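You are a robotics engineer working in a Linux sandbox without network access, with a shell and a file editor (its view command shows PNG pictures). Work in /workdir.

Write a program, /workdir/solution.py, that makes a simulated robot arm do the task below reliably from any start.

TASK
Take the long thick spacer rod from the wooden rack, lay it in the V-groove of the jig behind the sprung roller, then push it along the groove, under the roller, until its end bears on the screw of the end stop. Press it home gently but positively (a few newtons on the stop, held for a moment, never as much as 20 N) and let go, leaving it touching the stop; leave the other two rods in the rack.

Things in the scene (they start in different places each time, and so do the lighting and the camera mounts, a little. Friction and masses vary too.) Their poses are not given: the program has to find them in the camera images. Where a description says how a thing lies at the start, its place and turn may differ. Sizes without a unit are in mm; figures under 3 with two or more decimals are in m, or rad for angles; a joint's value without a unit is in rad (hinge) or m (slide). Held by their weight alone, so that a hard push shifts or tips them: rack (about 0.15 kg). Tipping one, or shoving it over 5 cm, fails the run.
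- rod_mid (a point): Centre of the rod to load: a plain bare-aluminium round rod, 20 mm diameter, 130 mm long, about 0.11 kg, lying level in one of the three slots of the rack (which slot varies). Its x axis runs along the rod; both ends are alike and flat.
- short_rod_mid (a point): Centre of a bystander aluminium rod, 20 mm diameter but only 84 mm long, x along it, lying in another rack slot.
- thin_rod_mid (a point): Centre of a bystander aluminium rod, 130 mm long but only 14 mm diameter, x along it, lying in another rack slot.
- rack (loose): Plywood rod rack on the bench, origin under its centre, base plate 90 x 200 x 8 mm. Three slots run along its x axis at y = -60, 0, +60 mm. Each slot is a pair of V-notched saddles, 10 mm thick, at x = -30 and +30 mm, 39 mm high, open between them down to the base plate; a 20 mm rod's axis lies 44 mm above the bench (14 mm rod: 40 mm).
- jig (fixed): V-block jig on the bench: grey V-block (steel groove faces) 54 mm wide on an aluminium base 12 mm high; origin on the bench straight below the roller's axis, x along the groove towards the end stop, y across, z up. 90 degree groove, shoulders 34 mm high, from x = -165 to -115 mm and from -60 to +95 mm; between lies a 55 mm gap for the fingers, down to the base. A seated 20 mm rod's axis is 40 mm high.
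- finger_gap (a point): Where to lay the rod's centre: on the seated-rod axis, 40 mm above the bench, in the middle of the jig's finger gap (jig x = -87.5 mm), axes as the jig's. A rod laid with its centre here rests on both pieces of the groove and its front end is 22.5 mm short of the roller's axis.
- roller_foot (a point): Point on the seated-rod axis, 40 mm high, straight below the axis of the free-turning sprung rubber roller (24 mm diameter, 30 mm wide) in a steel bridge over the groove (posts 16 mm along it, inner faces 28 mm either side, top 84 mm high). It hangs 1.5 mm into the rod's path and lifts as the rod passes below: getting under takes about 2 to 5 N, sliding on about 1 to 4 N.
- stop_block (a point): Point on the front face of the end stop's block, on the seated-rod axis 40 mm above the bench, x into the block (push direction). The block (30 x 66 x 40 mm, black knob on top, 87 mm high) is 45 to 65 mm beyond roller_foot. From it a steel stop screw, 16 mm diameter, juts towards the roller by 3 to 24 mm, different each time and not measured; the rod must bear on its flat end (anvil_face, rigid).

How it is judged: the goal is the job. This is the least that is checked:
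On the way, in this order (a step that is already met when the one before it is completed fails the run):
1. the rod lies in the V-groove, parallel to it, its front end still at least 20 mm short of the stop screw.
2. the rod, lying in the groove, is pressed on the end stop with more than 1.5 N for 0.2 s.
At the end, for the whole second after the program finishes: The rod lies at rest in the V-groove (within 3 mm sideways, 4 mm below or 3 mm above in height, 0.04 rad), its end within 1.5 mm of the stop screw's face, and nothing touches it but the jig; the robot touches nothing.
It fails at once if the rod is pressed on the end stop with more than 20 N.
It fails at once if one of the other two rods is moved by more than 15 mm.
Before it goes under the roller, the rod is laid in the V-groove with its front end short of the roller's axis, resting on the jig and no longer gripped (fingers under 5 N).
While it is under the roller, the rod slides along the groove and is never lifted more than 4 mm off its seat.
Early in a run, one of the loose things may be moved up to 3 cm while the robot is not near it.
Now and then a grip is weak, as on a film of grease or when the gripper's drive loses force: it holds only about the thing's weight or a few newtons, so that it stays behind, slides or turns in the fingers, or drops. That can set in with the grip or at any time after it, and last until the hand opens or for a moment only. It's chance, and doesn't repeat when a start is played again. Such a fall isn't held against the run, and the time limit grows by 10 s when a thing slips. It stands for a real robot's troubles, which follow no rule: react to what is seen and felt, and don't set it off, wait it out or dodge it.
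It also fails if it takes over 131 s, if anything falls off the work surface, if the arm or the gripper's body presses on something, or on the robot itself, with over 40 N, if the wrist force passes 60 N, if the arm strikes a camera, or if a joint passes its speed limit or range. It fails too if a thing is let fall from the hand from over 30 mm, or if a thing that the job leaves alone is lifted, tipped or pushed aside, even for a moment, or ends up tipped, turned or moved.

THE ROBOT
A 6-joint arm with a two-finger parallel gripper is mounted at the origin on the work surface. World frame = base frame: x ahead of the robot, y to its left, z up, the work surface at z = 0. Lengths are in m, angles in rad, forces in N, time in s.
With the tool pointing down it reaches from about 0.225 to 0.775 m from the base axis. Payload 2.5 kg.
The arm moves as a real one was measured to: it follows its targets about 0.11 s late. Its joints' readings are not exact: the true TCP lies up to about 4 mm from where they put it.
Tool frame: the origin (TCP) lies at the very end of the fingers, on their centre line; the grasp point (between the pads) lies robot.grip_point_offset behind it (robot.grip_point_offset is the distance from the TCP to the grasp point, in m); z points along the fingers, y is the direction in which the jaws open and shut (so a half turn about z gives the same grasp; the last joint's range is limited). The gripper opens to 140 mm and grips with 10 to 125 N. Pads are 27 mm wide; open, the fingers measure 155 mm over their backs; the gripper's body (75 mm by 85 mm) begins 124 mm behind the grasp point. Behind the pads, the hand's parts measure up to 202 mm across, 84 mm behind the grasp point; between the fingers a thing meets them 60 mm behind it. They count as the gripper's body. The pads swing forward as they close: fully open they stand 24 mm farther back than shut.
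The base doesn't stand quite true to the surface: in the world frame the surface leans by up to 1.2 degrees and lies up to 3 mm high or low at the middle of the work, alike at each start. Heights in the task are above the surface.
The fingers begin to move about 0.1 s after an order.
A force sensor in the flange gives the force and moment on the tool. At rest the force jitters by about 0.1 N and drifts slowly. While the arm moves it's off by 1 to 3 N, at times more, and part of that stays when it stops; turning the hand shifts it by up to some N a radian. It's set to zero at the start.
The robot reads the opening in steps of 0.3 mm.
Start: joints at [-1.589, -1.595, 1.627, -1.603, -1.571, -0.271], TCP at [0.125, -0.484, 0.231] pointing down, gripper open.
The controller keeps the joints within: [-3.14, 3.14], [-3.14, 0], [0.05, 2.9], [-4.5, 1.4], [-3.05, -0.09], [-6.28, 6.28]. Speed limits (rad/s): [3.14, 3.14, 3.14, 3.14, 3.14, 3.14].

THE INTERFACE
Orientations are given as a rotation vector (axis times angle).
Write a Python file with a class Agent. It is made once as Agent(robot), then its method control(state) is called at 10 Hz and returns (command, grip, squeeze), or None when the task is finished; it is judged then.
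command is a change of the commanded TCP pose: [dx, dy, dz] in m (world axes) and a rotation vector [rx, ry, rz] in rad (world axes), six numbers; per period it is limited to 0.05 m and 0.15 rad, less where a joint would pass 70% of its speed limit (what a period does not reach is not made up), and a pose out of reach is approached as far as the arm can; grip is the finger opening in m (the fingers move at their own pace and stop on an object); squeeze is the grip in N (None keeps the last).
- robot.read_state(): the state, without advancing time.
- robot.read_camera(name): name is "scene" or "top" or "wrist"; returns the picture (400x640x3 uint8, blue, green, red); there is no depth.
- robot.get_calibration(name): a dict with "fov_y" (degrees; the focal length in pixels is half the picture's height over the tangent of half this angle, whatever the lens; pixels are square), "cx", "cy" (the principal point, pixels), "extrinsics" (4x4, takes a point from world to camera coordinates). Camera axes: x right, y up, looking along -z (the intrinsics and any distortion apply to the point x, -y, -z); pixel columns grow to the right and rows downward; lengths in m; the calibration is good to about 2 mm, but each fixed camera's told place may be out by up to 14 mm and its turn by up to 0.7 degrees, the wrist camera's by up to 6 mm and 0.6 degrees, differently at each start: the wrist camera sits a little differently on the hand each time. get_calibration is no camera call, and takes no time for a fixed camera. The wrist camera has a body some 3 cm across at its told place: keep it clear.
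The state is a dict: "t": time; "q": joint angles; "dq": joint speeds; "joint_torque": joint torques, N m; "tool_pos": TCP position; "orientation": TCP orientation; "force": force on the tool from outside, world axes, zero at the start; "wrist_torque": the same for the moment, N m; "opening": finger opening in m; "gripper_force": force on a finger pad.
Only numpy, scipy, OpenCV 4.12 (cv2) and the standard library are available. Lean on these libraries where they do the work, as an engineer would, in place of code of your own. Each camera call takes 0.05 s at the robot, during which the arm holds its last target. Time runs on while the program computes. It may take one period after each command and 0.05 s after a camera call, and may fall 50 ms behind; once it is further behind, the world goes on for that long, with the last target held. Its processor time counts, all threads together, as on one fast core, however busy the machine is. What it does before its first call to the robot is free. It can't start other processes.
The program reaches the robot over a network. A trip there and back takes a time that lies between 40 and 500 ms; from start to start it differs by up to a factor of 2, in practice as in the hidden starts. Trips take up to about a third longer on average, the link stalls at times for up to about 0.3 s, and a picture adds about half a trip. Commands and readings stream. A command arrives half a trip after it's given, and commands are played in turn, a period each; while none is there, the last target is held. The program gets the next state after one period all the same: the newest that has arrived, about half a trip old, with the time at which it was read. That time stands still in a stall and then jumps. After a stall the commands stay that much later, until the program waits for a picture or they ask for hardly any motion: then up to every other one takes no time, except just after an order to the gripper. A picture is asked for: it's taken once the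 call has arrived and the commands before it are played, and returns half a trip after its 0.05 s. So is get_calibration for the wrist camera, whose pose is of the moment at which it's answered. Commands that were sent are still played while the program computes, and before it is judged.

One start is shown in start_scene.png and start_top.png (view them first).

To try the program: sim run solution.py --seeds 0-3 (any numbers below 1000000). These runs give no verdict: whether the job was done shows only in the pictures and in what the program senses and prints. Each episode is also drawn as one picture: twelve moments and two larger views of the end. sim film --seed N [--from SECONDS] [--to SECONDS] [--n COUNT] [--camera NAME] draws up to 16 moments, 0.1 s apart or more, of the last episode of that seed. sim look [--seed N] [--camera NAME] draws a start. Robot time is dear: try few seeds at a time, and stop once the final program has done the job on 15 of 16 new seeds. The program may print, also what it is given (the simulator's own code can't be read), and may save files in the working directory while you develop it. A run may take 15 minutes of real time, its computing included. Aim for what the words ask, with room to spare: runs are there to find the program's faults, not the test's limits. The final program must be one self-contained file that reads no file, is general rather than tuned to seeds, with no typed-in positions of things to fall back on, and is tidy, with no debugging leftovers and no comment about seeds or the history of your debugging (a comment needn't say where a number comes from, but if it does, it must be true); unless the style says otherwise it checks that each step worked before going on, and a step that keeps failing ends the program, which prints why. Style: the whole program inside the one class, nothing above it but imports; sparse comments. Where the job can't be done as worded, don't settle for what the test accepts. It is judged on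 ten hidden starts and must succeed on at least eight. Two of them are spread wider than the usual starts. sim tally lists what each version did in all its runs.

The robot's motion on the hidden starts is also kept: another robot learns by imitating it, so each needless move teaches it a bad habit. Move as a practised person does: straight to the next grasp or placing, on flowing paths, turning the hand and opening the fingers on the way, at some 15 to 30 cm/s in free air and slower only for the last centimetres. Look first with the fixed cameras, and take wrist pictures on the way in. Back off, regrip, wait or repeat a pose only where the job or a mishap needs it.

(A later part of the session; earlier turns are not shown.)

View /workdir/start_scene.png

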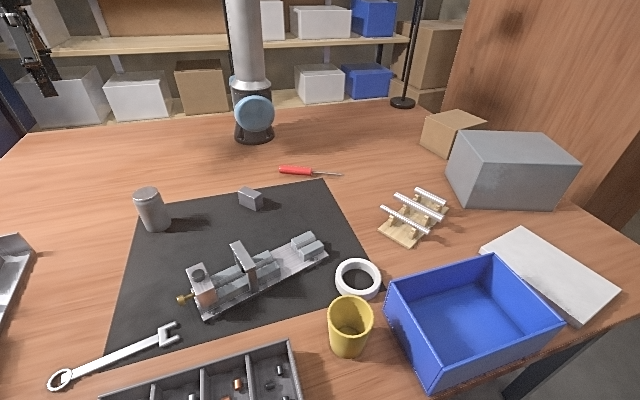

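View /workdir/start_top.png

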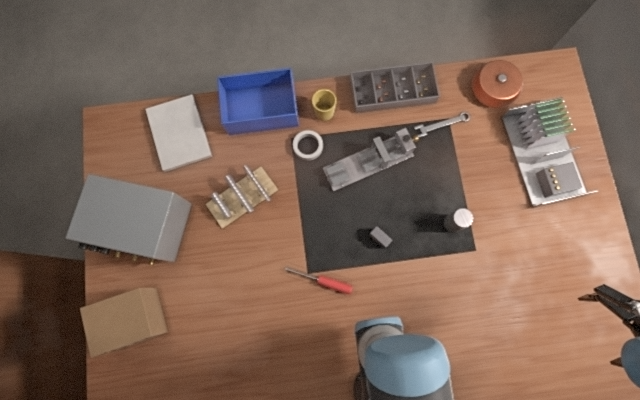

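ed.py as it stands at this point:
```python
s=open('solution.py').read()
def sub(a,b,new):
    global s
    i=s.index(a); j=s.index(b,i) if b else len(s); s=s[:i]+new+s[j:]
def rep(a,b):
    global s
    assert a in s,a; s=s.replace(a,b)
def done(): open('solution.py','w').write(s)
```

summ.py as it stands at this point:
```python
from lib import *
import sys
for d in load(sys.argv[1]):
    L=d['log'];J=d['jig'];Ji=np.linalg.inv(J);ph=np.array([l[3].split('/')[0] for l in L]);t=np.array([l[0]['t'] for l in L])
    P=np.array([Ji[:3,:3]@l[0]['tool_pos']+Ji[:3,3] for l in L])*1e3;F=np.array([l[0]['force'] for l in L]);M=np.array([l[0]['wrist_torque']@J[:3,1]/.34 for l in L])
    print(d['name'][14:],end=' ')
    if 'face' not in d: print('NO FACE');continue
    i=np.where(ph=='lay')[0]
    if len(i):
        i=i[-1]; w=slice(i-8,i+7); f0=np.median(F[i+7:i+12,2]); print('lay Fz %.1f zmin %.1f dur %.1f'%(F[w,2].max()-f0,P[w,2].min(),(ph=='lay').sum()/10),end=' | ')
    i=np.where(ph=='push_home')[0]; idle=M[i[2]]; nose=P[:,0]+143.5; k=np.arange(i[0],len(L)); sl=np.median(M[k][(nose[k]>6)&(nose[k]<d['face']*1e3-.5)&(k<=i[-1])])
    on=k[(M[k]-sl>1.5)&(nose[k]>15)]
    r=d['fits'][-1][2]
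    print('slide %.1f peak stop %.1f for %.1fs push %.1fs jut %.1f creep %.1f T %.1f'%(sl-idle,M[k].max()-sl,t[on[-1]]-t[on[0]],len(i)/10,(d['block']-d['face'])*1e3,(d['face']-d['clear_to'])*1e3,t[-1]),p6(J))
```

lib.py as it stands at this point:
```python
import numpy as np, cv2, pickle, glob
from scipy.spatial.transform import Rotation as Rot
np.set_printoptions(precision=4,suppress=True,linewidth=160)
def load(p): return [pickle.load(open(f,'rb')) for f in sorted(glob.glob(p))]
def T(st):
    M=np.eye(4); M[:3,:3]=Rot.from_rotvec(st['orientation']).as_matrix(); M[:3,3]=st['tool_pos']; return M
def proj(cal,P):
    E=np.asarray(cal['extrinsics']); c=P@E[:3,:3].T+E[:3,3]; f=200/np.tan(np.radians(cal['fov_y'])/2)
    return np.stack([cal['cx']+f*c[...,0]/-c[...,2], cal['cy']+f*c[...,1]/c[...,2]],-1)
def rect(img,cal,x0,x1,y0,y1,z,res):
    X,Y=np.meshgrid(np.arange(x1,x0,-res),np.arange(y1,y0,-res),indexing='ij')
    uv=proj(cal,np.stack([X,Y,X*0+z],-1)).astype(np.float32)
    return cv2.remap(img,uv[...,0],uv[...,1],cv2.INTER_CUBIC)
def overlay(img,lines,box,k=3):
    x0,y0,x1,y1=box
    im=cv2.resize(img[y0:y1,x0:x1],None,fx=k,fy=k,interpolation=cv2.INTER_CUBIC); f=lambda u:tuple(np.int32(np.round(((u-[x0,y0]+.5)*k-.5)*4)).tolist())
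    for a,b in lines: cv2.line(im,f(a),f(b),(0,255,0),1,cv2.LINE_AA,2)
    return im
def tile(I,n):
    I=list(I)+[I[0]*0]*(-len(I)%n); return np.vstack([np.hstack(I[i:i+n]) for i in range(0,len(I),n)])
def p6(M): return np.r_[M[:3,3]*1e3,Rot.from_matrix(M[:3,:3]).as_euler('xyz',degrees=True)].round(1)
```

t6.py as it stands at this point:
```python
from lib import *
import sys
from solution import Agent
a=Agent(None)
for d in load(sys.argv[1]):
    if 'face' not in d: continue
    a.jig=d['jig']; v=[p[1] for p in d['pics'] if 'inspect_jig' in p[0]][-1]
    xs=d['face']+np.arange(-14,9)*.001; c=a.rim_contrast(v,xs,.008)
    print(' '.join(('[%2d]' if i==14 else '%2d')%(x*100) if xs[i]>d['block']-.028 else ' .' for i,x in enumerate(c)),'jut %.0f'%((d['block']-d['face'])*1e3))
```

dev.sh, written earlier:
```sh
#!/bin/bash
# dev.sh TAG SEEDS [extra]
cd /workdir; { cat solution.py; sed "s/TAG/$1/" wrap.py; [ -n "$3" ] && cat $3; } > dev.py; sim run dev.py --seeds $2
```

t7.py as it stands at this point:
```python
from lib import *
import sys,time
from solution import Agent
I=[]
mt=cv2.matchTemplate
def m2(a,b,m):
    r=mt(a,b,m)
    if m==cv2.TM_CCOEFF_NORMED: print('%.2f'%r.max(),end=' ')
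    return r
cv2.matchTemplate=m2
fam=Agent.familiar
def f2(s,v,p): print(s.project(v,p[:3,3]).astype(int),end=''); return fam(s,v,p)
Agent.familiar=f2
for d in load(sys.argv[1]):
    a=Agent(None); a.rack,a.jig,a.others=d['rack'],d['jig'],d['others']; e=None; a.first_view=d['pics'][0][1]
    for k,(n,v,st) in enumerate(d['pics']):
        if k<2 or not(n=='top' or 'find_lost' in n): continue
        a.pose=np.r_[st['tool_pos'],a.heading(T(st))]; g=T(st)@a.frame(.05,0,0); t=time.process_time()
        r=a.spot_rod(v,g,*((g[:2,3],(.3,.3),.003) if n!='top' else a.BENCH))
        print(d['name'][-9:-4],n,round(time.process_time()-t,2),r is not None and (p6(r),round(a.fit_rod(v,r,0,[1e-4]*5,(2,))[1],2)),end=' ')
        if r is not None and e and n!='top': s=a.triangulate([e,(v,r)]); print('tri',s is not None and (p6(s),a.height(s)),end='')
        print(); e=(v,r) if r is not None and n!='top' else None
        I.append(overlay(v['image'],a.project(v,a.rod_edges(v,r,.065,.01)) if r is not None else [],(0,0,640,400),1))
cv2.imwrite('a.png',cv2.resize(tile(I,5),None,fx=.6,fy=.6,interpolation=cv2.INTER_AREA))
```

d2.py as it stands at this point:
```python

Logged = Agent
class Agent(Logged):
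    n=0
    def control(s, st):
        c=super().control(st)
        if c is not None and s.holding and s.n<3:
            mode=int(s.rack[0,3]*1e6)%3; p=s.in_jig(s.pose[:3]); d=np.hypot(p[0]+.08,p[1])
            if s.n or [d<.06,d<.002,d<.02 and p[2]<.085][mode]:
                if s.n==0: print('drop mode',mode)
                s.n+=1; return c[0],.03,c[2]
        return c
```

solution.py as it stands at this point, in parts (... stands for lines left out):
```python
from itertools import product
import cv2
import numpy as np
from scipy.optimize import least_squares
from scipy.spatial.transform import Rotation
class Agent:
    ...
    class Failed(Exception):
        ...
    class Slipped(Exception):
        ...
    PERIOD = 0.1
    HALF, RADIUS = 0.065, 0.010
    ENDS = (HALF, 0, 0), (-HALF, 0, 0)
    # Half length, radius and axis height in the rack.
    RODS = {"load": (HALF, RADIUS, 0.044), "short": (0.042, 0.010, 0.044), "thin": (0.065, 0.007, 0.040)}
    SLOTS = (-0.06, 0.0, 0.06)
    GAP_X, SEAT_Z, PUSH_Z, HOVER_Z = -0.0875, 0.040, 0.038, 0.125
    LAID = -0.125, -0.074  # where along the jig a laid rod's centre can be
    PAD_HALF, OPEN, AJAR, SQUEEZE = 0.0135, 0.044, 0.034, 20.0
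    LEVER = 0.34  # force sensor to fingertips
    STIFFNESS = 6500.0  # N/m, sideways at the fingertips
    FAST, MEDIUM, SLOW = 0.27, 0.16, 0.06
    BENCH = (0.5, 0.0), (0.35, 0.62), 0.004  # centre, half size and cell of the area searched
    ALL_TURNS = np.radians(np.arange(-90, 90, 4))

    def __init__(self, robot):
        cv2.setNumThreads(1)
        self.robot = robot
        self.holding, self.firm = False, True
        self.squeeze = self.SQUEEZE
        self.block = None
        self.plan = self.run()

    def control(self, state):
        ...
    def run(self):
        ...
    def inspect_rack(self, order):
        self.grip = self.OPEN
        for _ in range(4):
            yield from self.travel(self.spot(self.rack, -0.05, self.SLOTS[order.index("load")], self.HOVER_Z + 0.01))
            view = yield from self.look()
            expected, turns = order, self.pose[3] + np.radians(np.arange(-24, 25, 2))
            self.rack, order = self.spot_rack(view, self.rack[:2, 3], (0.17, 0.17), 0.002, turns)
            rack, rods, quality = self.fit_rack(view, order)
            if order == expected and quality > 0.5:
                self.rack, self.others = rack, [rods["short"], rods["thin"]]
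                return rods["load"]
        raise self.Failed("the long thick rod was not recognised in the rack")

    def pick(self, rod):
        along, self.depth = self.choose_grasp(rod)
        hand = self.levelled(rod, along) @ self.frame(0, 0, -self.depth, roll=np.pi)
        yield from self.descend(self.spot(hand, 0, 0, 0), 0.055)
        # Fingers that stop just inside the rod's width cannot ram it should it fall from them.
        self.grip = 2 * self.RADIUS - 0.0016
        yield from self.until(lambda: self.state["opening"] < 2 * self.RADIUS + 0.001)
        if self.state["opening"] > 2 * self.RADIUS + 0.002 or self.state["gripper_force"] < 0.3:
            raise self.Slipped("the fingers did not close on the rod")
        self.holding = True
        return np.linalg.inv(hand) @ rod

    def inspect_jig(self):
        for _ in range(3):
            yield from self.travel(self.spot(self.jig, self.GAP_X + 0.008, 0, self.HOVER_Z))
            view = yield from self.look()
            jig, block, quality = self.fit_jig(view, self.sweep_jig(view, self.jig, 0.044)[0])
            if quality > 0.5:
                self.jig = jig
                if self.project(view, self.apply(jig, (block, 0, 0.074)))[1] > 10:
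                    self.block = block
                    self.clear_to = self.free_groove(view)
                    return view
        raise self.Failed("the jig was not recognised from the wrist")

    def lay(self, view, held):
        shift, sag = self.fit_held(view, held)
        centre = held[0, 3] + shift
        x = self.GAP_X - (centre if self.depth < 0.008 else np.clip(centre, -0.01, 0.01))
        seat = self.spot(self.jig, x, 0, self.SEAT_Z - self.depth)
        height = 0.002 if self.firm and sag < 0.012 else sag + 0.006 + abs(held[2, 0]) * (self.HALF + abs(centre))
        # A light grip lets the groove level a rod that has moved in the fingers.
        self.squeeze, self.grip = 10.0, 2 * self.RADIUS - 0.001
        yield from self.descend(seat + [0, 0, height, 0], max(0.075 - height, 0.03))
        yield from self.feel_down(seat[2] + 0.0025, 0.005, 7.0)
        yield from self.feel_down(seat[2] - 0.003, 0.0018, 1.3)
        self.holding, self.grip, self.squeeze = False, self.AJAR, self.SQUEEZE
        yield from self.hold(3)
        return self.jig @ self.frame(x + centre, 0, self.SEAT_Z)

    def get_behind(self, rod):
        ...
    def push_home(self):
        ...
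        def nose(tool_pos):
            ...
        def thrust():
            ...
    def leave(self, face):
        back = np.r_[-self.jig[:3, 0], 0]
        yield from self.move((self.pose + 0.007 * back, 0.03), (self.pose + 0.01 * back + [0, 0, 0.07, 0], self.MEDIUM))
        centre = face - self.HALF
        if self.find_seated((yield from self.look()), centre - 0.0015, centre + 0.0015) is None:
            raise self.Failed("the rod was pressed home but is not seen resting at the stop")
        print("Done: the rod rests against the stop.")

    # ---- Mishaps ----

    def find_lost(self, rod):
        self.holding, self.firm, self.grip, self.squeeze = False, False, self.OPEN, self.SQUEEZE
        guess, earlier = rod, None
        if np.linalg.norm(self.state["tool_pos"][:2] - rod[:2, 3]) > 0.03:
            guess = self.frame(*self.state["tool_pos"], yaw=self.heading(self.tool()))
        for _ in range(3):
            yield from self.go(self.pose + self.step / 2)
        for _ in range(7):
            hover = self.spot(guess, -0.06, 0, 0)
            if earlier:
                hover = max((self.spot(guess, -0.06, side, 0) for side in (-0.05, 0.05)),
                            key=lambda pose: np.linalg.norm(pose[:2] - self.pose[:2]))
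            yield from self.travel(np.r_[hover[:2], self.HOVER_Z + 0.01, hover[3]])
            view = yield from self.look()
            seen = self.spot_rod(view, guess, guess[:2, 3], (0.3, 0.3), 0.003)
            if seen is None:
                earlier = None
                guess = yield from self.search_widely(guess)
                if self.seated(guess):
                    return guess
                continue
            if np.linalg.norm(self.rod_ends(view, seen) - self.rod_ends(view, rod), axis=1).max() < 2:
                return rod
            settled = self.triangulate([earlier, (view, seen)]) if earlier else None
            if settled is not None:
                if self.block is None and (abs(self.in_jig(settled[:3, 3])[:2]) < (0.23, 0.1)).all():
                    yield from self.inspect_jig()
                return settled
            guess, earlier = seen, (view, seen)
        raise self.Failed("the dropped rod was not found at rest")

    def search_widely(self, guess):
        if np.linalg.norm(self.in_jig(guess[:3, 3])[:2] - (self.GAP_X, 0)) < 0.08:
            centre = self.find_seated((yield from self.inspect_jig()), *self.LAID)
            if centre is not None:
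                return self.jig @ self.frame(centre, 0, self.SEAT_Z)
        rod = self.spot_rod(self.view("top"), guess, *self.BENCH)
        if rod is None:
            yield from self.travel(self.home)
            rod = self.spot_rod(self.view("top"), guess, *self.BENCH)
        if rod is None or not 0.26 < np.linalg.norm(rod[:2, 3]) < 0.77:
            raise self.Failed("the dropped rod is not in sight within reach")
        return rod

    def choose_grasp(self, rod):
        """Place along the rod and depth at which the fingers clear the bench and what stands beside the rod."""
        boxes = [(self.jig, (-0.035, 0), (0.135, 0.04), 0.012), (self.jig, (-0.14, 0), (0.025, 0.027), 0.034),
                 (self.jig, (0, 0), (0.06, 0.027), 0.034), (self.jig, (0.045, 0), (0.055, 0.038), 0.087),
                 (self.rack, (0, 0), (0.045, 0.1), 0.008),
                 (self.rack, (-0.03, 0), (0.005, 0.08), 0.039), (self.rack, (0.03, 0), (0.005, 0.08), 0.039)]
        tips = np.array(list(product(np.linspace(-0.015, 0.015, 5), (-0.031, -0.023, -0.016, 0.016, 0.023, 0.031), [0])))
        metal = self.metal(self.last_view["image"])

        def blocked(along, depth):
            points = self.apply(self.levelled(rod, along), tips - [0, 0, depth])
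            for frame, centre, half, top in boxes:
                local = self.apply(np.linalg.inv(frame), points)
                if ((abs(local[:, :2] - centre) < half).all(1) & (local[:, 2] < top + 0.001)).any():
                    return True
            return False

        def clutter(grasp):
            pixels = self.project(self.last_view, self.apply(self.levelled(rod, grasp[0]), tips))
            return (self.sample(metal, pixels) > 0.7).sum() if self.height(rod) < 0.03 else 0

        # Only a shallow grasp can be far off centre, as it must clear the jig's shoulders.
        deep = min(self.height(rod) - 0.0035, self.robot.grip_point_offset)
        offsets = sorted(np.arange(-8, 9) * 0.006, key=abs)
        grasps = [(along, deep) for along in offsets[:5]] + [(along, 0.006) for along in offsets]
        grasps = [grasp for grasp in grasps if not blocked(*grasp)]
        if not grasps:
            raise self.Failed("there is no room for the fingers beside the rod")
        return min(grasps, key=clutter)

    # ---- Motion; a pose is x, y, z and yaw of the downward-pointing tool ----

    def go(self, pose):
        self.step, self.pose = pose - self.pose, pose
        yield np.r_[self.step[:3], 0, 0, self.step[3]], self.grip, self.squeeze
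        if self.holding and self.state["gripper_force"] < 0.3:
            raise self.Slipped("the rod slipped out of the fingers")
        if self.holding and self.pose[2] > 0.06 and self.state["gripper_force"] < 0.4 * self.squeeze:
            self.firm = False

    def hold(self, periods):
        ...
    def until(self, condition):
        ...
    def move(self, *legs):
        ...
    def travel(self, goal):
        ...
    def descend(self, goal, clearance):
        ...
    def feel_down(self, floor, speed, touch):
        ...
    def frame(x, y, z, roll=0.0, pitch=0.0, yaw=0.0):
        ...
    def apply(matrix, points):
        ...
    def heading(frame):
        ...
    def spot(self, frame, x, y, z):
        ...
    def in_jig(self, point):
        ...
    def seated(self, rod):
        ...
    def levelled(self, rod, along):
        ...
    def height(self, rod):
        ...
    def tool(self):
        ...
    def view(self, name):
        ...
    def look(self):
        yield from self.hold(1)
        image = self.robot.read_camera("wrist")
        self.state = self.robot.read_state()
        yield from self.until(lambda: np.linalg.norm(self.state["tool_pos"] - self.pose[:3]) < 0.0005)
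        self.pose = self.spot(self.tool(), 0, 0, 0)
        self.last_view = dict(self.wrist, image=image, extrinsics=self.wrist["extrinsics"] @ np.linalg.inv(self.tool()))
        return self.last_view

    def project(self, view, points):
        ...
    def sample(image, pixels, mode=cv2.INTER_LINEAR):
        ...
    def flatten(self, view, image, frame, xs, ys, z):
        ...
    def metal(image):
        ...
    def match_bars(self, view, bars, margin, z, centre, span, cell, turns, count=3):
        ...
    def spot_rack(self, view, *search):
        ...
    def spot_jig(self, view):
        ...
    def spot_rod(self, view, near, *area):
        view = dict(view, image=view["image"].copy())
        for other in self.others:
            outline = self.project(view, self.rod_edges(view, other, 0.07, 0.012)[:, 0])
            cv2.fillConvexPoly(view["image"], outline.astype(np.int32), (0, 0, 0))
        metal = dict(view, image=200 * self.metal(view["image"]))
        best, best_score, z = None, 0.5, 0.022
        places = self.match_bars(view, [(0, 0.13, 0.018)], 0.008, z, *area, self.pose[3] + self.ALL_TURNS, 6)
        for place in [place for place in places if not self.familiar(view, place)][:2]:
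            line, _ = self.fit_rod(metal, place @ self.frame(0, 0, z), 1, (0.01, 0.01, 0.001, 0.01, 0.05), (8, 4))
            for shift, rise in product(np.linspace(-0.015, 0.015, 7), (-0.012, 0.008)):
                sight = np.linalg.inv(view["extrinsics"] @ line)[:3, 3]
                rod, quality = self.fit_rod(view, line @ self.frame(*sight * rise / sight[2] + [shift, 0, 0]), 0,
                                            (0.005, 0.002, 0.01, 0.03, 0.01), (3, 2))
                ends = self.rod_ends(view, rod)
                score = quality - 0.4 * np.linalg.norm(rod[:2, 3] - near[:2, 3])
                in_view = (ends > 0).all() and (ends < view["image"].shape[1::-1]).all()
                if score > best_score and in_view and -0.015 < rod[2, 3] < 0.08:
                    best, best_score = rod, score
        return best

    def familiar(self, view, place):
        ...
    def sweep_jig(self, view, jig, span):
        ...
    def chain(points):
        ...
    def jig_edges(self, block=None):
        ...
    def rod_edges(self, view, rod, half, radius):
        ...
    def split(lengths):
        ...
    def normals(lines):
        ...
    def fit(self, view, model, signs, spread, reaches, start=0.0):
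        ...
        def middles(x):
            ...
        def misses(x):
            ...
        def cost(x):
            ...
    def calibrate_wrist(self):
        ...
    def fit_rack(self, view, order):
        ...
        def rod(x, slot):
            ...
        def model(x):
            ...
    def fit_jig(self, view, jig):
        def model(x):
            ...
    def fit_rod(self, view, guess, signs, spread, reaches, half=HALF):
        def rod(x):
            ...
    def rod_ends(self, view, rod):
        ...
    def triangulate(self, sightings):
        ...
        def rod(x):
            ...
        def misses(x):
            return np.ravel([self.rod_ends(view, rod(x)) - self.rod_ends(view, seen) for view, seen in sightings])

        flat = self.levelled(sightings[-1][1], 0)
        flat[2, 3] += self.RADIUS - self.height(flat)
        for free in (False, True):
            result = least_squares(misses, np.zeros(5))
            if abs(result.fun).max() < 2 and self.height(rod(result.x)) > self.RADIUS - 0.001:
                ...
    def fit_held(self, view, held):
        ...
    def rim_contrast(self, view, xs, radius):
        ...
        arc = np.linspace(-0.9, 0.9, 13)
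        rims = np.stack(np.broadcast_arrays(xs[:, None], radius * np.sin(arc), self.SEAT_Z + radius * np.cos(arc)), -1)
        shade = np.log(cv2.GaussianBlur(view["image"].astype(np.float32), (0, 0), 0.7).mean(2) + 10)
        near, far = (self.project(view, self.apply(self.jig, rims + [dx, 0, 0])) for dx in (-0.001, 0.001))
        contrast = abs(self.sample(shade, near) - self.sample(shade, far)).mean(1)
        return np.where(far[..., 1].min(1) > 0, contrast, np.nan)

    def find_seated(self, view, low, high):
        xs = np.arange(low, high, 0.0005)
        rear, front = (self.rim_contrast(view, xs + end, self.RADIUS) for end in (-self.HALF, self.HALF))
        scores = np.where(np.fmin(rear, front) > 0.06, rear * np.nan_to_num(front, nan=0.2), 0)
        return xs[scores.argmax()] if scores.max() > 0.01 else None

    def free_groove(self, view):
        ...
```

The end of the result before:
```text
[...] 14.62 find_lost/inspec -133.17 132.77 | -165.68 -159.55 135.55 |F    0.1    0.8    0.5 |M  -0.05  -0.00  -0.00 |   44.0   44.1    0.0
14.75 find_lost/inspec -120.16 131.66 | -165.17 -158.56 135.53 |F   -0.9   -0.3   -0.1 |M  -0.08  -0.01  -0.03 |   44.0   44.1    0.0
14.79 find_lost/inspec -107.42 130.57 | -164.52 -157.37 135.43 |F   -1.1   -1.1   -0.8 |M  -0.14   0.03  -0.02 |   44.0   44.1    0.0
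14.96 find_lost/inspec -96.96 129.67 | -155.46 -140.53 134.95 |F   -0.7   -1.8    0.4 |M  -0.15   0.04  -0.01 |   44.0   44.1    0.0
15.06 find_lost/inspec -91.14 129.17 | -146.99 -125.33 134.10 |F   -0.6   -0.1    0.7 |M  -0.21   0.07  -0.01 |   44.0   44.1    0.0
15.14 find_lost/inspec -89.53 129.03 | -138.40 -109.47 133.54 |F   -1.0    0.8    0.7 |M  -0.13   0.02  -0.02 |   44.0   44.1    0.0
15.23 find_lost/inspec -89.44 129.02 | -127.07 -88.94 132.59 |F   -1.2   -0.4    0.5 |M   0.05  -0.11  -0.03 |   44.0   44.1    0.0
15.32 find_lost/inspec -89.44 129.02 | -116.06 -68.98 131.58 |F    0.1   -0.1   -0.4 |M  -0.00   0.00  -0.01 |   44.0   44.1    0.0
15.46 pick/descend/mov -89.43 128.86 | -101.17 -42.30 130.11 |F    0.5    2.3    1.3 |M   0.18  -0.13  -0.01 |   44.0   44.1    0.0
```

```bash
cd /workdir; python3 - <<'E'
from ed import *
rep('''        # A light grip lets the groove level a rod that has moved in the fingers.
        self.squeeze, self.grip = 10.0, 2 * self.RADIUS - 0.001
''','')
rep("        self.squeeze = self.SQUEEZE\n","")
rep("self.holding, self.grip, self.squeeze = False, self.AJAR, self.SQUEEZE","self.holding, self.grip = False, self.AJAR")
rep("self.holding, self.firm, self.grip, self.squeeze = False, False, self.OPEN, self.SQUEEZE","self.holding, self.firm, self.grip = False, False, self.OPEN")
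rep("self.grip, self.squeeze\n","self.grip, self.SQUEEZE\n")
rep("self.holding and self.pose[2] > 0.06 and self.state[\"gripper_force\"] < 0.4 * self.squeeze","self.holding and self.state[\"gripper_force\"] < self.SQUEEZE / 2")
rep("0.034, 20.0","0.034, 15.0")
rep("2 * self.RADIUS - 0.0016","2 * self.RADIUS - 0.0014")
rep('self.state["opening"] < 2 * self.RADIUS + 0.001)','self.state["opening"] < 2 * self.RADIUS - 0.0002)')
done()
E
grep -n squeeze solution.py; ./dev.sh d4 14-15 d2.py | cut -c1-200 | grep -v -e drawn -e calibrate; (cat drop.py; echo "WHEN=[15]") > d1.py; ./dev.sh d4 12-12 d1.py | cut -c1-200 | grep -v -e drawn -e calibrate; python3 summ.py 'data/d4*'; python3 -c "
from lib import *
I=[]
for d in load('data/d3_74771*')+load('data/d4*'):
    P=[cv2.putText(p[1]['image'].copy(),f'{p[2][\"t\"]:.1f}',(5,30),0,1,(0,255,255),2) for p in d['pics'][3:]]; I+=P+[P[0]*0]*(-len(P)%6)
cv2.imwrite('a.png',cv2.resize(tile(I,6),None,fx=.5,fy=.5,interpolation=cv2.INTER_AREA))"
```

View /workdir/a.png

```text
seed 14: stopped at 28.59 s: the force at the wrist passed 60 N (28.59 s, 4.85 s of it while the program computed)
  peaks (forces smoothed over 0.04 s; joint_speed as a share of its limit): {'wrist_N': 60.72, 'joint_speed': 0.36}
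  printed:
    /workdir/data/d4_188449436316.pkl
    drop mode 0
    held shift 0.0 sag 30.0 True
    Recovering: the rod slipped out of the fingers
seed 15: ran (29.72 s, 1.3 s of it while the program computed)
  peaks (forces smoothed over 0.04 s; joint_speed as a share of its limit): {'wrist_N': 26.61, 'joint_speed': 0.27}
  printed:
    /workdir/data/d4_188554823011.pkl
    held shift 1.6 sag 2.6 True
    drop mode 2
    Recovering: the rod slipped out of the fingers
    seated (-90.5, array([0.26, 0.07], dtype=float32))
    seated (-88.5, array([0.26, 0.36], dtype=float32))
    block 57.6 clear 39.6 face 43.8
    seated (-22.7, array([0.13, 0.22], dtype=float32))
    Done: the rod rests against the stop.
2 run
seed 12: ran (41.98 s, 2.77 s of it while the program computed)
  peaks (forces smoothed over 0.04 s; joint_speed as a share of its limit): {'wrist_N': 29.27, 'joint_speed': 0.41}
  printed:
    /workdir/data/d4_234375931525.pkl
    drop at 15
    Recovering: the rod slipped out of the fingers
    held shift 2.0 sag 5.6 False
    seated (-85.5, array([0.44, 0.25], dtype=float32))
    block 52.5 clear 43.0 face 47.1
    seated (-18.4, array([0.11, 0.27], dtype=float32))
    Done: the rod rests against the stop.
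1 run
d4_188449436316.pkl NO FACE
d4_188554823011.pkl lay Fz 24.0 zmin 34.4 dur 1.0 | slide 1.1 peak stop 4.9 for 1.2s push 7.0s jut 13.8 creep 4.2 T 27.7 [ 658.1 -169.8   -7.7   -0.6    0.7 -105.6]
d4_234375931525.pkl lay Fz 22.6 zmin 23.5 dur 8.4 | slide 1.1 peak stop 6.2 for 1.0s push 5.9s jut 5.4 creep 4.1 T 40.1 [ 447.4 -182.1   -1.    -0.7   -0.1 -101. ]
```

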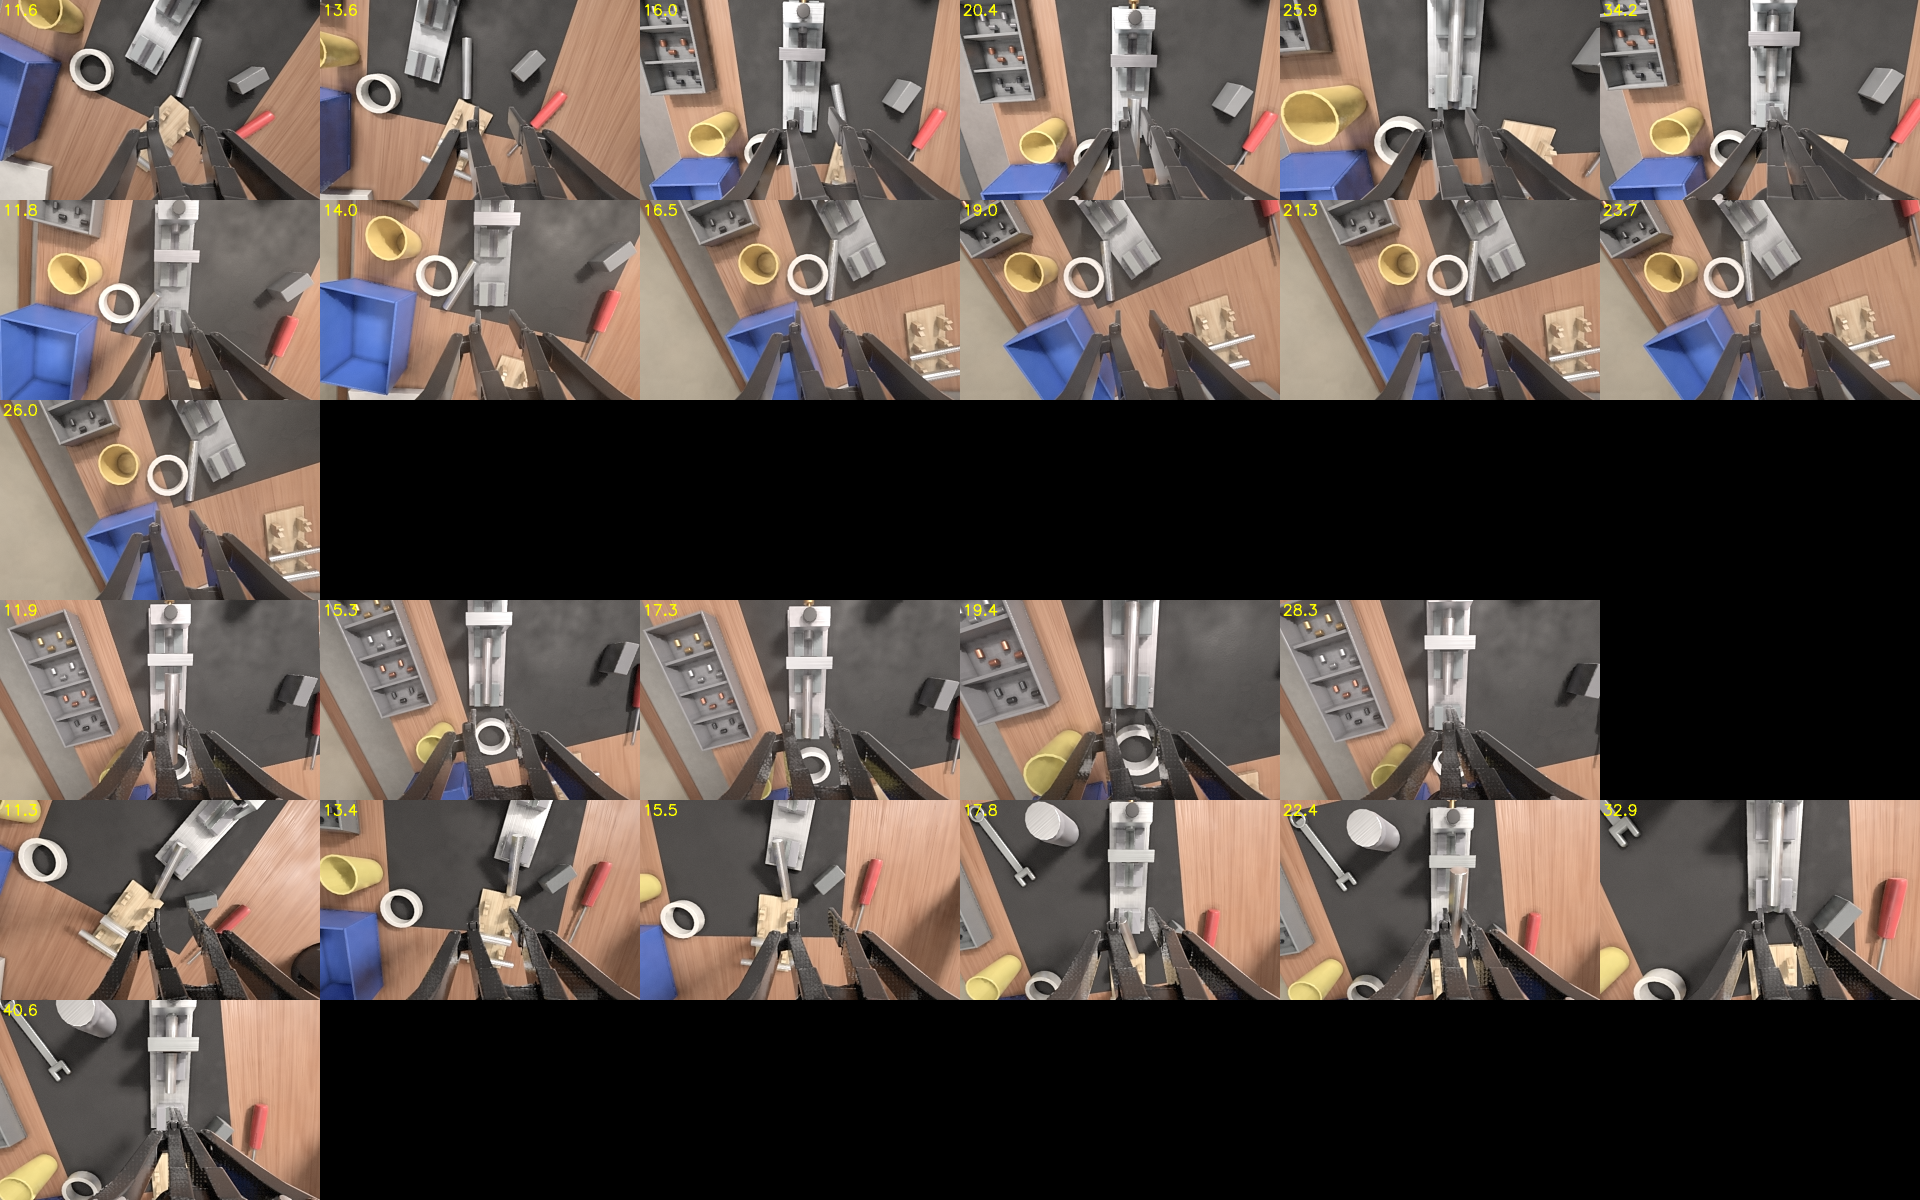

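```bash
cd /workdir; sed -i 's/cv2.resize(tile(I,5),None,fx=.6,fy=.6,interpolation=cv2.INTER_AREA)/tile(I,3)/' t7.py; python3 t7.py 'data/d4_188449*' | sed 's/find_lost[a-z/]*//;s/np.float64//g;s/array//g'; python3 -c "
from lib import *
d=load('data/d4_188449*')[0]
for p in d['pics']: print(p[0],p6(T(p[2])))
for l in d['log'][-22:]: print(l[0]['t'],l[1],l[0]['tool_pos'],l[0]['force'],l[3])"; sim film --seed 14 --from 27.4 --to 28.6 --n 4
```

View /workdir/a.png

```text
[281 169]0.60 [266 344]0.00 [275 315]0.00 [302 132]0.56 [352  38]0.87 [334 164]0.90 36316  0.72 (([ 695.9,   88.1,    7.9,    0. ,   -0.9, -108.9]), (0.91)) 
[381 139]0.46 [438  64]0.69 [336 276]0.59 [385  95]0.30 [348 309]0.80 [124  60]0.76 36316  0.75 (([ 696.8,   86.3,    9.2,    0. ,   -0.2, -113.8]), (0.74)) tri False
[296 141]0.56 [293  94]0.37 [38 33]0.42 [69 89]0.26 [337  55]0.67 36316  0.66 (([ 695.5,   86.6,    8.8,   -0. ,    0.3, -108.3]), (0.93)) tri False
[379 143]0.46 [418  99]0.84 [340 290]0.58 [433  52]0.48 [127  70]0.77 [327 254]0.65 36316  0.67 (([ 695.2,   86.4,    9. ,   -0. ,    0.9, -110.9]), (0.89)) tri (([ 695.2,   86.8,    4.9,    0. ,    0. , -109.5]), (0.009998789098915323))
[296 141]0.56 [293  94]0.37 [38 33]0.41 [341  59]0.72 36316  0.62 (([ 695.6,   86.6,    9.3,   -0. ,    0.2, -108.4]), (0.92)) tri (([ 695.2,   86.8,    4.9,    0. ,    0. , -109.6]), (0.009996882074486632))
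[379 143]0.45 [418  99]0.84 [340 290]0.59 [433  52]0.48 [327 254]0.64 [127  70]0.77 36316  0.67 (([ 695.1,   86.5,    9. ,   -0. ,    0.3, -110.7]), (0.9)) tri (([ 695.1,   86.8,    4.9,    0. ,    0. , -109.5]), (0.009999951623785608))
top [ 125.1 -484.1  231.2 -180.    -0.   -75.5]
wrist [ 125.1 -484.1  231.2 -180.    -0.   -75.5]
inspect_rack/look/look/hold/go [457.9 301.8 135.  180.    0.   -2. ]
inspect_jig/look/look/hold/go [637.2  41.8 125.  180.   -0.  -76.5]
find_lost/look/look/hold/go [623.2 100.2 135.  180.   -0.  -76.5]
find_lost/look/look/hold/go [ 762.9  129.1  135.   180.    -0.  -108.9]
find_lost/look/look/hold/go [ 675.4  161.4  135.  -180.    -0.  -113.8]
find_lost/look/look/hold/go [ 761.8  127.9  135.   180.    -0.  -108.3]
find_lost/look/look/hold/go [ 675.5  161.1  135.  -180.     0.  -113.8]
find_lost/look/look/hold/go [ 761.9  127.9  135.   180.    -0.  -108.4]
22.7 [ 0.6767  0.1606  0.135  -1.9849] [0.7615 0.1281 0.135 ] [0.7347 0.5021 0.4139] find_lost/travel/move/go
22.8 [ 0.6755  0.1611  0.135  -1.9862] [0.7587 0.129  0.1349] [2.0496 0.1578 0.132 ] find_lost/travel/move/go
22.9 [ 0.6755  0.1611  0.135  -1.9862] [0.7495 0.1325 0.1348] [ 1.4599  0.4534 -0.6955] find_lost/look/look/hold/go
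22.9833 [ 0.6758  0.161   0.135  -1.9858] [0.7356 0.1379 0.1348] [ 1.0261  2.1687 -0.5478] find_lost/travel/move/go
24.3833 [ 0.6798  0.1594  0.135  -1.9814] [0.6755 0.1611 0.135 ] [ 0.0751  0.6456 -0.1096] find_lost/travel/move/go
24.5083 [ 0.6924  0.1546  0.135  -1.9676] [0.6755 0.1611 0.135 ] [ 0.1267  0.3647 -0.242 ] find_lost/travel/move/go
24.6083 [ 0.7136  0.1464  0.135  -1.9443] [0.6755 0.1611 0.135 ] [ 0.3676  0.297  -0.2758] find_lost/travel/move/go
24.6583 [ 0.7367  0.1375  0.135  -1.9188] [0.6755 0.1611 0.135 ] [ 0.5617  0.4019 -0.2463] find_lost/travel/move/go
24.7583 [ 0.7534  0.1311  0.135  -1.9004] [0.6755 0.1611 0.135 ] [ 0.4855  0.1251 -0.307 ] find_lost/travel/move/go
24.8667 [ 0.7607  0.1283  0.135  -1.8924] [0.6755 0.1611 0.135 ] [ 0.3265  0.4418 -0.2042] find_lost/travel/move/go
25.0167 [ 0.7619  0.1279  0.135  -1.8911] [0.6772 0.1604 0.1351] [-0.5571  1.7199 -0.5994] find_lost/travel/move/go
25.1 [ 0.7619  0.1279  0.135  -1.8911] [0.6824 0.1586 0.1352] [-0.8265  1.4505 -0.5602] find_lost/look/look/hold/go
25.2 [ 0.7618  0.1279  0.1348 -1.8911] [0.6958 0.1536 0.1354] [-2.4476  0.5235 -0.9945] pick/descend/move/go
26.8417 [ 0.7604  0.128   0.1327 -1.8915] [0.7619 0.1279 0.135 ] [-0.9002  0.593  -0.6782] pick/descend/move/go
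26.9417 [ 0.7561  0.1284  0.126  -1.8926] [0.7619 0.1279 0.135 ] [-0.987   0.7284 -0.9124] pick/descend/move/go
27.0417 [ 0.7488  0.1291  0.1146 -1.8945] [0.7619 0.1279 0.135 ] [-1.3719  0.3412 -0.7097] pick/descend/move/go
27.15 [ 0.7403  0.1299  0.1014 -1.8967] [0.7619 0.1278 0.135 ] [-0.902   0.5399 -0.625 ] pick/descend/move/go
27.25 [ 0.7316  0.1307  0.0879 -1.8989] [0.7619 0.1279 0.135 ] [-0.7436  0.6671 -0.4768] pick/descend/move/go
27.3333 [ 0.7232  0.1315  0.0745 -1.9011] [0.7618 0.1279 0.1349] [-0.5203  0.7439 -0.327 ] pick/descend/move/go
27.4417 [ 0.7163  0.1322  0.0611 -1.9029] [0.7609 0.128  0.1333] [0.8034 0.5936 0.6664] pick/descend/move/go
27.5417 [ 0.7126  0.1325  0.048  -1.9038] [0.7578 0.1282 0.1285] [0.7578 0.4678 0.7813] pick/descend/move/go
27.5667 [ 0.7116  0.1326  0.0349 -1.9041] [0.7566 0.1283 0.1266] [0.673  0.181  0.9196] pick/descend/move/go
picture: /workdir/pics/part_0_14.png
```

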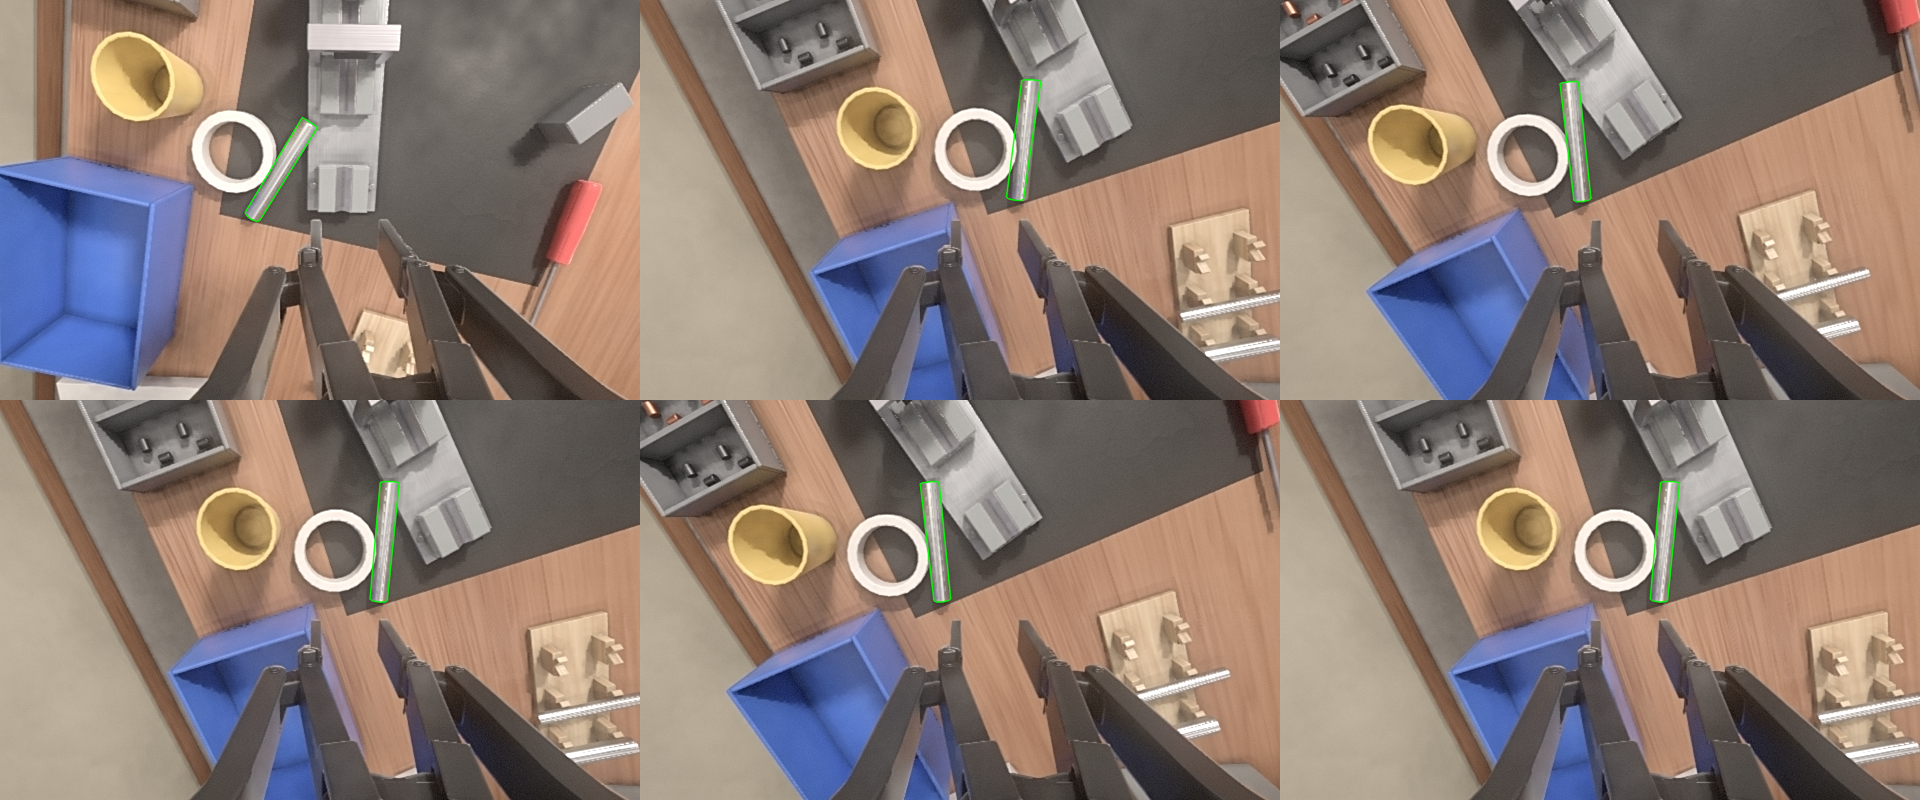

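```bash
cd /workdir; python3 - <<'E'
from ed import *
sub("    def find_lost(","    def choose_grasp",'''    def find_lost(self, rod):
        self.holding, self.firm, self.grip = False, False, self.OPEN
        guess, earlier = rod, None
        if np.linalg.norm(self.state["tool_pos"][:2] - rod[:2, 3]) > 0.03:
            guess = self.frame(*self.state["tool_pos"], yaw=self.heading(self.tool()))
        for _ in range(3):
            yield from self.go(self.pose + self.step / 2)
        for attempt in range(7):
            by_jig = (abs(self.in_jig(guess[:3, 3])[:2]) < (0.23, 0.1)).all()
            if by_jig and self.block is None:
                yield from self.inspect_jig()
            hover = max((self.spot(guess, -0.06, side, 0) for side in ((-0.05, 0.05) if earlier else (0,))),
                        key=lambda pose: np.linalg.norm(pose[:2] - self.pose[:2]))
            yield from self.travel(np.r_[hover[:2], self.HOVER_Z + 0.01, hover[3]])
            view = self.rod_view = yield from self.look()
            centre = self.find_seated(view, *self.LAID) if by_jig and not attempt else None
            if centre is not None:
                return self.jig @ self.frame(centre, 0, self.SEAT_Z)
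            seen = self.spot_rod(view, guess, guess[:2, 3], (0.3, 0.3), 0.003)
            if seen is None:
                guess, earlier = (yield from self.search_widely(guess)), None
                continue
            if abs(self.rod_ends(view, seen) - self.rod_ends(view, rod)).max() < 2.5:
                return rod
            settled = self.triangulate([earlier, (view, seen)]) if earlier else None
            if settled is not None:
                return settled
            guess, earlier = seen, (view, seen)
        raise self.Failed("the dropped rod was not found at rest")

    def search_widely(self, guess):
        rod = self.spot_rod(self.view("top"), guess, *self.BENCH)
        if rod is None:
            yield from self.travel(self.home)
            rod = self.spot_rod(self.view("top"), guess, *self.BENCH)
        if rod is None:
            raise self.Failed("the dropped rod is not in sight within reach")
        return rod

''')
rep("if score > best_score and in_view and -0.015 < rod[2, 3] < 0.08:","in_reach = 0.26 < np.linalg.norm(rod[:2, 3]) < 0.79 and -0.015 < rod[2, 3] < 0.08\n                if score > best_score and in_view and in_reach:")
rep('''        self.last_view = dict(self.wrist, image=image, extrinsics=self.wrist["extrinsics"] @ np.linalg.inv(self.tool()))
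        return self.last_view
''','''        return dict(self.wrist, image=image, extrinsics=self.wrist["extrinsics"] @ np.linalg.inv(self.tool()))
''')
rep('''            view = yield from self.look()
            expected, turns''','''            view = self.rod_view = yield from self.look()
            expected, turns''')
sub("        tips = np.array(list(product(","    # ---- Motion",'''        tips = np.array(list(product(np.linspace(-0.015, 0.015, 5), (-0.031, -0.022, -0.015, 0.015, 0.022, 0.031), [0])))
        metal = self.metal(self.rod_view["image"])

        def free(along, depth):
            points = self.apply(self.levelled(rod, along), tips)
            for frame, centre, half, top in boxes:
                local = self.apply(np.linalg.inv(frame), points)
                if ((abs(local[:, :2] - centre) < half).all(1) & (local[:, 2] - depth < top + 0.001)).any():
                    return False
            pixels = self.project(self.rod_view, [points, points + [0, 0, 0.015]])[:, abs(tips[:, 1]) > 0.02]
            return self.height(rod) > 0.03 or (self.sample(metal, pixels).min(0) < 0.8).all()

        # Only a shallow grasp can be far off centre, as it must clear the jig's shoulders.
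        deep = min(self.height(rod) - 0.0035, self.robot.grip_point_offset)
        offsets = sorted(np.arange(-11, 8) * 0.006, key=abs)
        for grasp in [(along, deep) for along in offsets[:5]] + [(along, 0.006) for along in offsets]:
            if free(*grasp):
                return grasp
        raise self.Failed("there is no room for the fingers beside the rod")

''')
rep('''        yield from self.descend(self.spot(hand, 0, 0, 0), 0.055)
''','''        if along < -0.02 and self.block is None:  # held so, the rod will hide the stop screw
            yield from self.inspect_jig()
        yield from self.descend(self.spot(hand, 0, 0, 0), 0.055 if self.firm else 0.11 - hand[2, 3])
''')
rep('''            jig, block, quality = self.fit_jig(view, self.sweep''','''            if self.block is not None:
                return view
            jig, block, quality = self.fit_jig(view, self.sweep''')
rep("if abs(result.fun).max() < 2 and","if abs(result.fun).max() < (2 if free else 3) and")
rep("def find_seated(self, view, low, high):","def find_seated(self, view, low, high, faintest=0.1):")
rep("np.fmin(rear, front) > 0.06,","np.fmin(rear, front) > faintest,")
rep("if scores.max() > 0.01 else None","if scores.any() else None")
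rep("centre - 0.0015, centre + 0.0015)","centre - 0.0015, centre + 0.0015, 0.05)")
done()
E
sed -i 's/mode=int(s.rack\[0,3\]\*1e6)%3/mode=0/' d2.py; ./dev.sh d5 14-14 d2.py | cut -c1-200 | grep -v -e drawn -e calibrate; ./dev.sh r4 100-107 | cut -c1-150| grep -v -e drawn -e printed -e pkl; python3 summ.py 'data/d5*';python3 summ.py 'data/r4*'; python3 t6.py 'data/r4*'
```

```text
seed 14: ran (37.85 s, 2.08 s of it while the program computed)
  peaks (forces smoothed over 0.04 s; joint_speed as a share of its limit): {'wrist_N': 21.68, 'joint_speed': 0.35}
  printed:
    /workdir/data/d5_446412858995.pkl
    drop mode 0
    held shift 0.0 sag 30.0 True
    Recovering: the rod slipped out of the fingers
    seated None
    held shift 0.7 sag 0.9 False
    seated (-88.0, array([0.26, 0.37], dtype=float32))
    block 59.0 clear 40.0 face 43.5
    seated (-21.5, array([0.07, 0.38], dtype=float32))
    Done: the rod rests against the stop.
1 run
seed 100: ran (41.16 s, 0.69 s of it while the program computed)
  peaks (forces smoothed over 0.04 s; joint_speed as a share of its limit): {'wrist_N': 7.3, 'joint_speed': 0.3}
    held shift -1.2 sag 2.5 True
    seated (-85.5, array([0.32, 0.39], dtype=float32))
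    block 64.9 clear 36.9 face 55.2
    seated (-10.3, array([0.1 , 0.38], dtype=float32))
    Done: the rod rests against the stop.
    calibrate_wrist:1.00 fit_rack:0.67 fit_rack:0.88 fit_jig:0.87 fit_rod:0.61
seed 101: ran (27.07 s, 0.72 s of it while the program computed)
  peaks (forces smoothed over 0.04 s; joint_speed as a share of its limit): {'wrist_N': 7.0, 'joint_speed': 0.29}
    held shift 0.2 sag 2.4 True
    seated (-87.5, array([0.71, 0.4 ], dtype=float32))
    block 51.6 clear 42.6 face 47.4
    seated (-18.6, array([0.23, 0.33], dtype=float32))
    Done: the rod rests against the stop.
    calibrate_wrist:1.00 fit_rack:0.55 fit_rack:0.75 fit_jig:0.89 fit_rod:0.66
seed 102: ran (25.48 s, 0.74 s of it while the program computed)
  peaks (forces smoothed over 0.04 s; joint_speed as a share of its limit): {'wrist_N': 9.48, 'joint_speed': 0.34}
    held shift 0.2 sag 2.6 True
    seated (-87.5, array([0.61, 0.53], dtype=float32))
    block 59.7 clear 51.2 face 55.6
    seated (-9.9, array([0.23, 0.39], dtype=float32))
    Done: the rod rests against the stop.
    calibrate_wrist:1.00 fit_rack:0.59 fit_rack:0.82 fit_jig:0.98 fit_rod:0.72
seed 103: ran (26.79 s, 0.68 s of it while the program computed)
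  peaks (forces smoothed over 0.04 s; joint_speed as a share of its limit): {'wrist_N': 7.67, 'joint_speed': 0.3}
    held shift 0.5 sag 3.2 True
    seated (-87.5, array([0.49, 0.23], dtype=float32))
    block 62.7 clear 48.2 face 52.8
    seated (-12.7, array([0.1 , 0.24], dtype=float32))
    Done: the rod rests against the stop.
    calibrate_wrist:1.00 fit_rack:0.74 fit_rack:0.82 fit_jig:0.85 fit_rod:0.77
seed 104: ran (25.65 s, 0.66 s of it while the program computed)
  peaks (forces smoothed over 0.04 s; joint_speed as a share of its limit): {'wrist_N': 6.66, 'joint_speed': 0.29}
    held shift -0.1 sag 1.9 True
    seated (-87.5, array([0.46, 0.52], dtype=float32))
    block 53.4 clear 39.4 face 42.4
    seated (-22.6, array([0.14, 0.23], dtype=float32))
    Done: the rod rests against the stop.
    calibrate_wrist:1.00 fit_rack:0.70 fit_rack:0.76 fit_jig:0.87 fit_rod:0.73
seed 105: ran (26.67 s, 0.71 s of it while the program computed)
  peaks (forces smoothed over 0.04 s; joint_speed as a share of its limit): {'wrist_N': 6.88, 'joint_speed': 0.27}
    held shift -0.1 sag 2.3 True
    seated (-87.5, array([0.8 , 0.52], dtype=float32))
    block 53.4 clear 36.4 face 41.2
    seated (-24.3, array([0.16, 0.31], dtype=float32))
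    Done: the rod rests against the stop.
    calibrate_wrist:1.00 fit_rack:0.49 fit_rack:0.78 fit_jig:0.94 fit_rod:0.65
seed 106: ran (24.75 s, 0.69 s of it while the program computed)
  peaks (forces smoothed over 0.04 s; joint_speed as a share of its limit): {'wrist_N': 12.51, 'joint_speed': 0.28}
    held shift 0.2 sag 2.4 True
    seated (-87.5, array([0.27, 0.4 ], dtype=float32))
    block 65.6 clear 45.1 face 47.3
    seated (-18.2, array([0.1 , 0.22], dtype=float32))
    Done: the rod rests against the stop.
    calibrate_wrist:0.90 fit_rack:0.71 fit_rack:0.73 fit_jig:0.96 fit_rod:0.71
seed 107: ran (27.25 s, 0.73 s of it while the program computed)
  peaks (forces smoothed over 0.04 s; joint_speed as a share of its limit): {'wrist_N': 18.6, 'joint_speed': 0.3}
    held shift -1.7 sag 2.6 True
    seated (-86.0, array([0.44, 0.18], dtype=float32))
    block 55.1 clear 31.1 face 33.8
    seated (-31.2, array([0.15, 0.28], dtype=float32))
    Done: the rod rests against the stop.
    calibrate_wrist:1.00 fit_rack:0.57 fit_rack:0.79 fit_jig:0.87 fit_rod:0.66
8 run
d5_446412858995.pkl lay Fz 19.4 zmin 37.4 dur 3.6 | slide 1.1 peak stop 5.5 for 1.3s push 6.7s jut 15.5 creep 3.5 T 35.5 [652.2 -49.7  -5.   -0.4   0.2 -77.4]
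r4_501432480338.pkl lay Fz 5.5 zmin 21.7 dur 2.9 | slide 0.9 peak stop 5.8 for 1.1s push 6.7s jut 9.8 creep 4.7 T 24.7 [ 643.5 -191.4   -4.1   -0.9    0.2  -77.2]
r4_501439045293.pkl lay Fz 5.4 zmin 21.3 dur 3.5 | slide 1.2 peak stop 5.7 for 1.4s push 18.9s jut 9.7 creep 18.3 T 38.9 [ 546.8 -185.1   -3.6   -1.1   -0.  -105.3]
r4_501516262878.pkl lay Fz 9.8 zmin 22.6 dur 2.8 | slide 1.0 peak stop 5.2 for 1.1s push 6.8s jut 4.1 creep 4.4 T 23.5 [ 588.7 -146.2   -3.8   -1.3   -0.1  -96.4]
r4_501573461009.pkl lay Fz 5.1 zmin 21.6 dur 3.0 | slide 1.1 peak stop 5.1 for 1.1s push 6.8s jut 4.2 creep 4.8 T 24.9 [ 635.9 -129.8   -3.9   -1.1    0.1  -86.4]
r4_539429019236.pkl lay Fz 3.0 zmin 21.9 dur 2.8 | slide 1.4 peak stop 4.8 for 1.1s push 5.8s jut 11.0 creep 3.0 T 23.6 [ 661.6 -174.6   -4.2   -1.2    0.4 -102.3]
r4_539568127745.pkl lay Fz 3.4 zmin 21.0 dur 3.3 | slide 1.1 peak stop 5.4 for 1.1s push 6.7s jut 12.2 creep 4.8 T 24.7 [ 589.3 -100.8   -2.    -1.2   -0.2  -89.3]
r4_543513717307.pkl lay Fz 12.6 zmin 23.0 dur 2.3 | slide 1.4 peak stop 5.6 for 1.0s push 5.1s jut 18.3 creep 2.2 T 22.6 [581.1 -89.2  -5.   -0.7   0.4 -91.4]
r4_560524625434.pkl lay Fz 15.3 zmin 22.0 dur 3.1 | slide 0.9 peak stop 5.0 for 1.2s push 6.0s jut 21.4 creep 2.6 T 24.9 [ 678.1 -113.7   -4.3   -0.9   -0.2  -81.7]
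 1  2  2  2  1  1  2  4  2  3  9 11  7  7 [ 9]  5  1  2  2  5 10  8  5 jut 10
 6  6  6  5  3  2  2  3  4  5  4  2 18 24 [15]  9  4  1  2  4  5  3  2 jut 10
 2  2  2  3  2  3  4  9 11  6 10 25 21  4 [12] 14 20 26 22 11  4  1  0 jut 4
 1  1  2  3  2  1  3  7 10  4 12 25 19  5 [16]  3 14 24 19  7  2 10 18 jut 4
 0  2  2  1  1  1  0  0  1  2  0  5 10  9 [ 7]  6  3  1  0  0  2  4  5 jut 11
 1  2  2  1  1  1  1  6  8  5  9 19 19  8 [ 9] 11  5  1  1  0  1  2  7 jut 12
 .  .  .  .  .  4  4  4  5  6  4  1  8 17 [25] 24 10  3  5  4  5  5  3 jut 18
 .  .  .  .  .  .  .  .  2  3  5  3  8 27 [33] 19  3  3  4  3  1  2  5 jut 21
```

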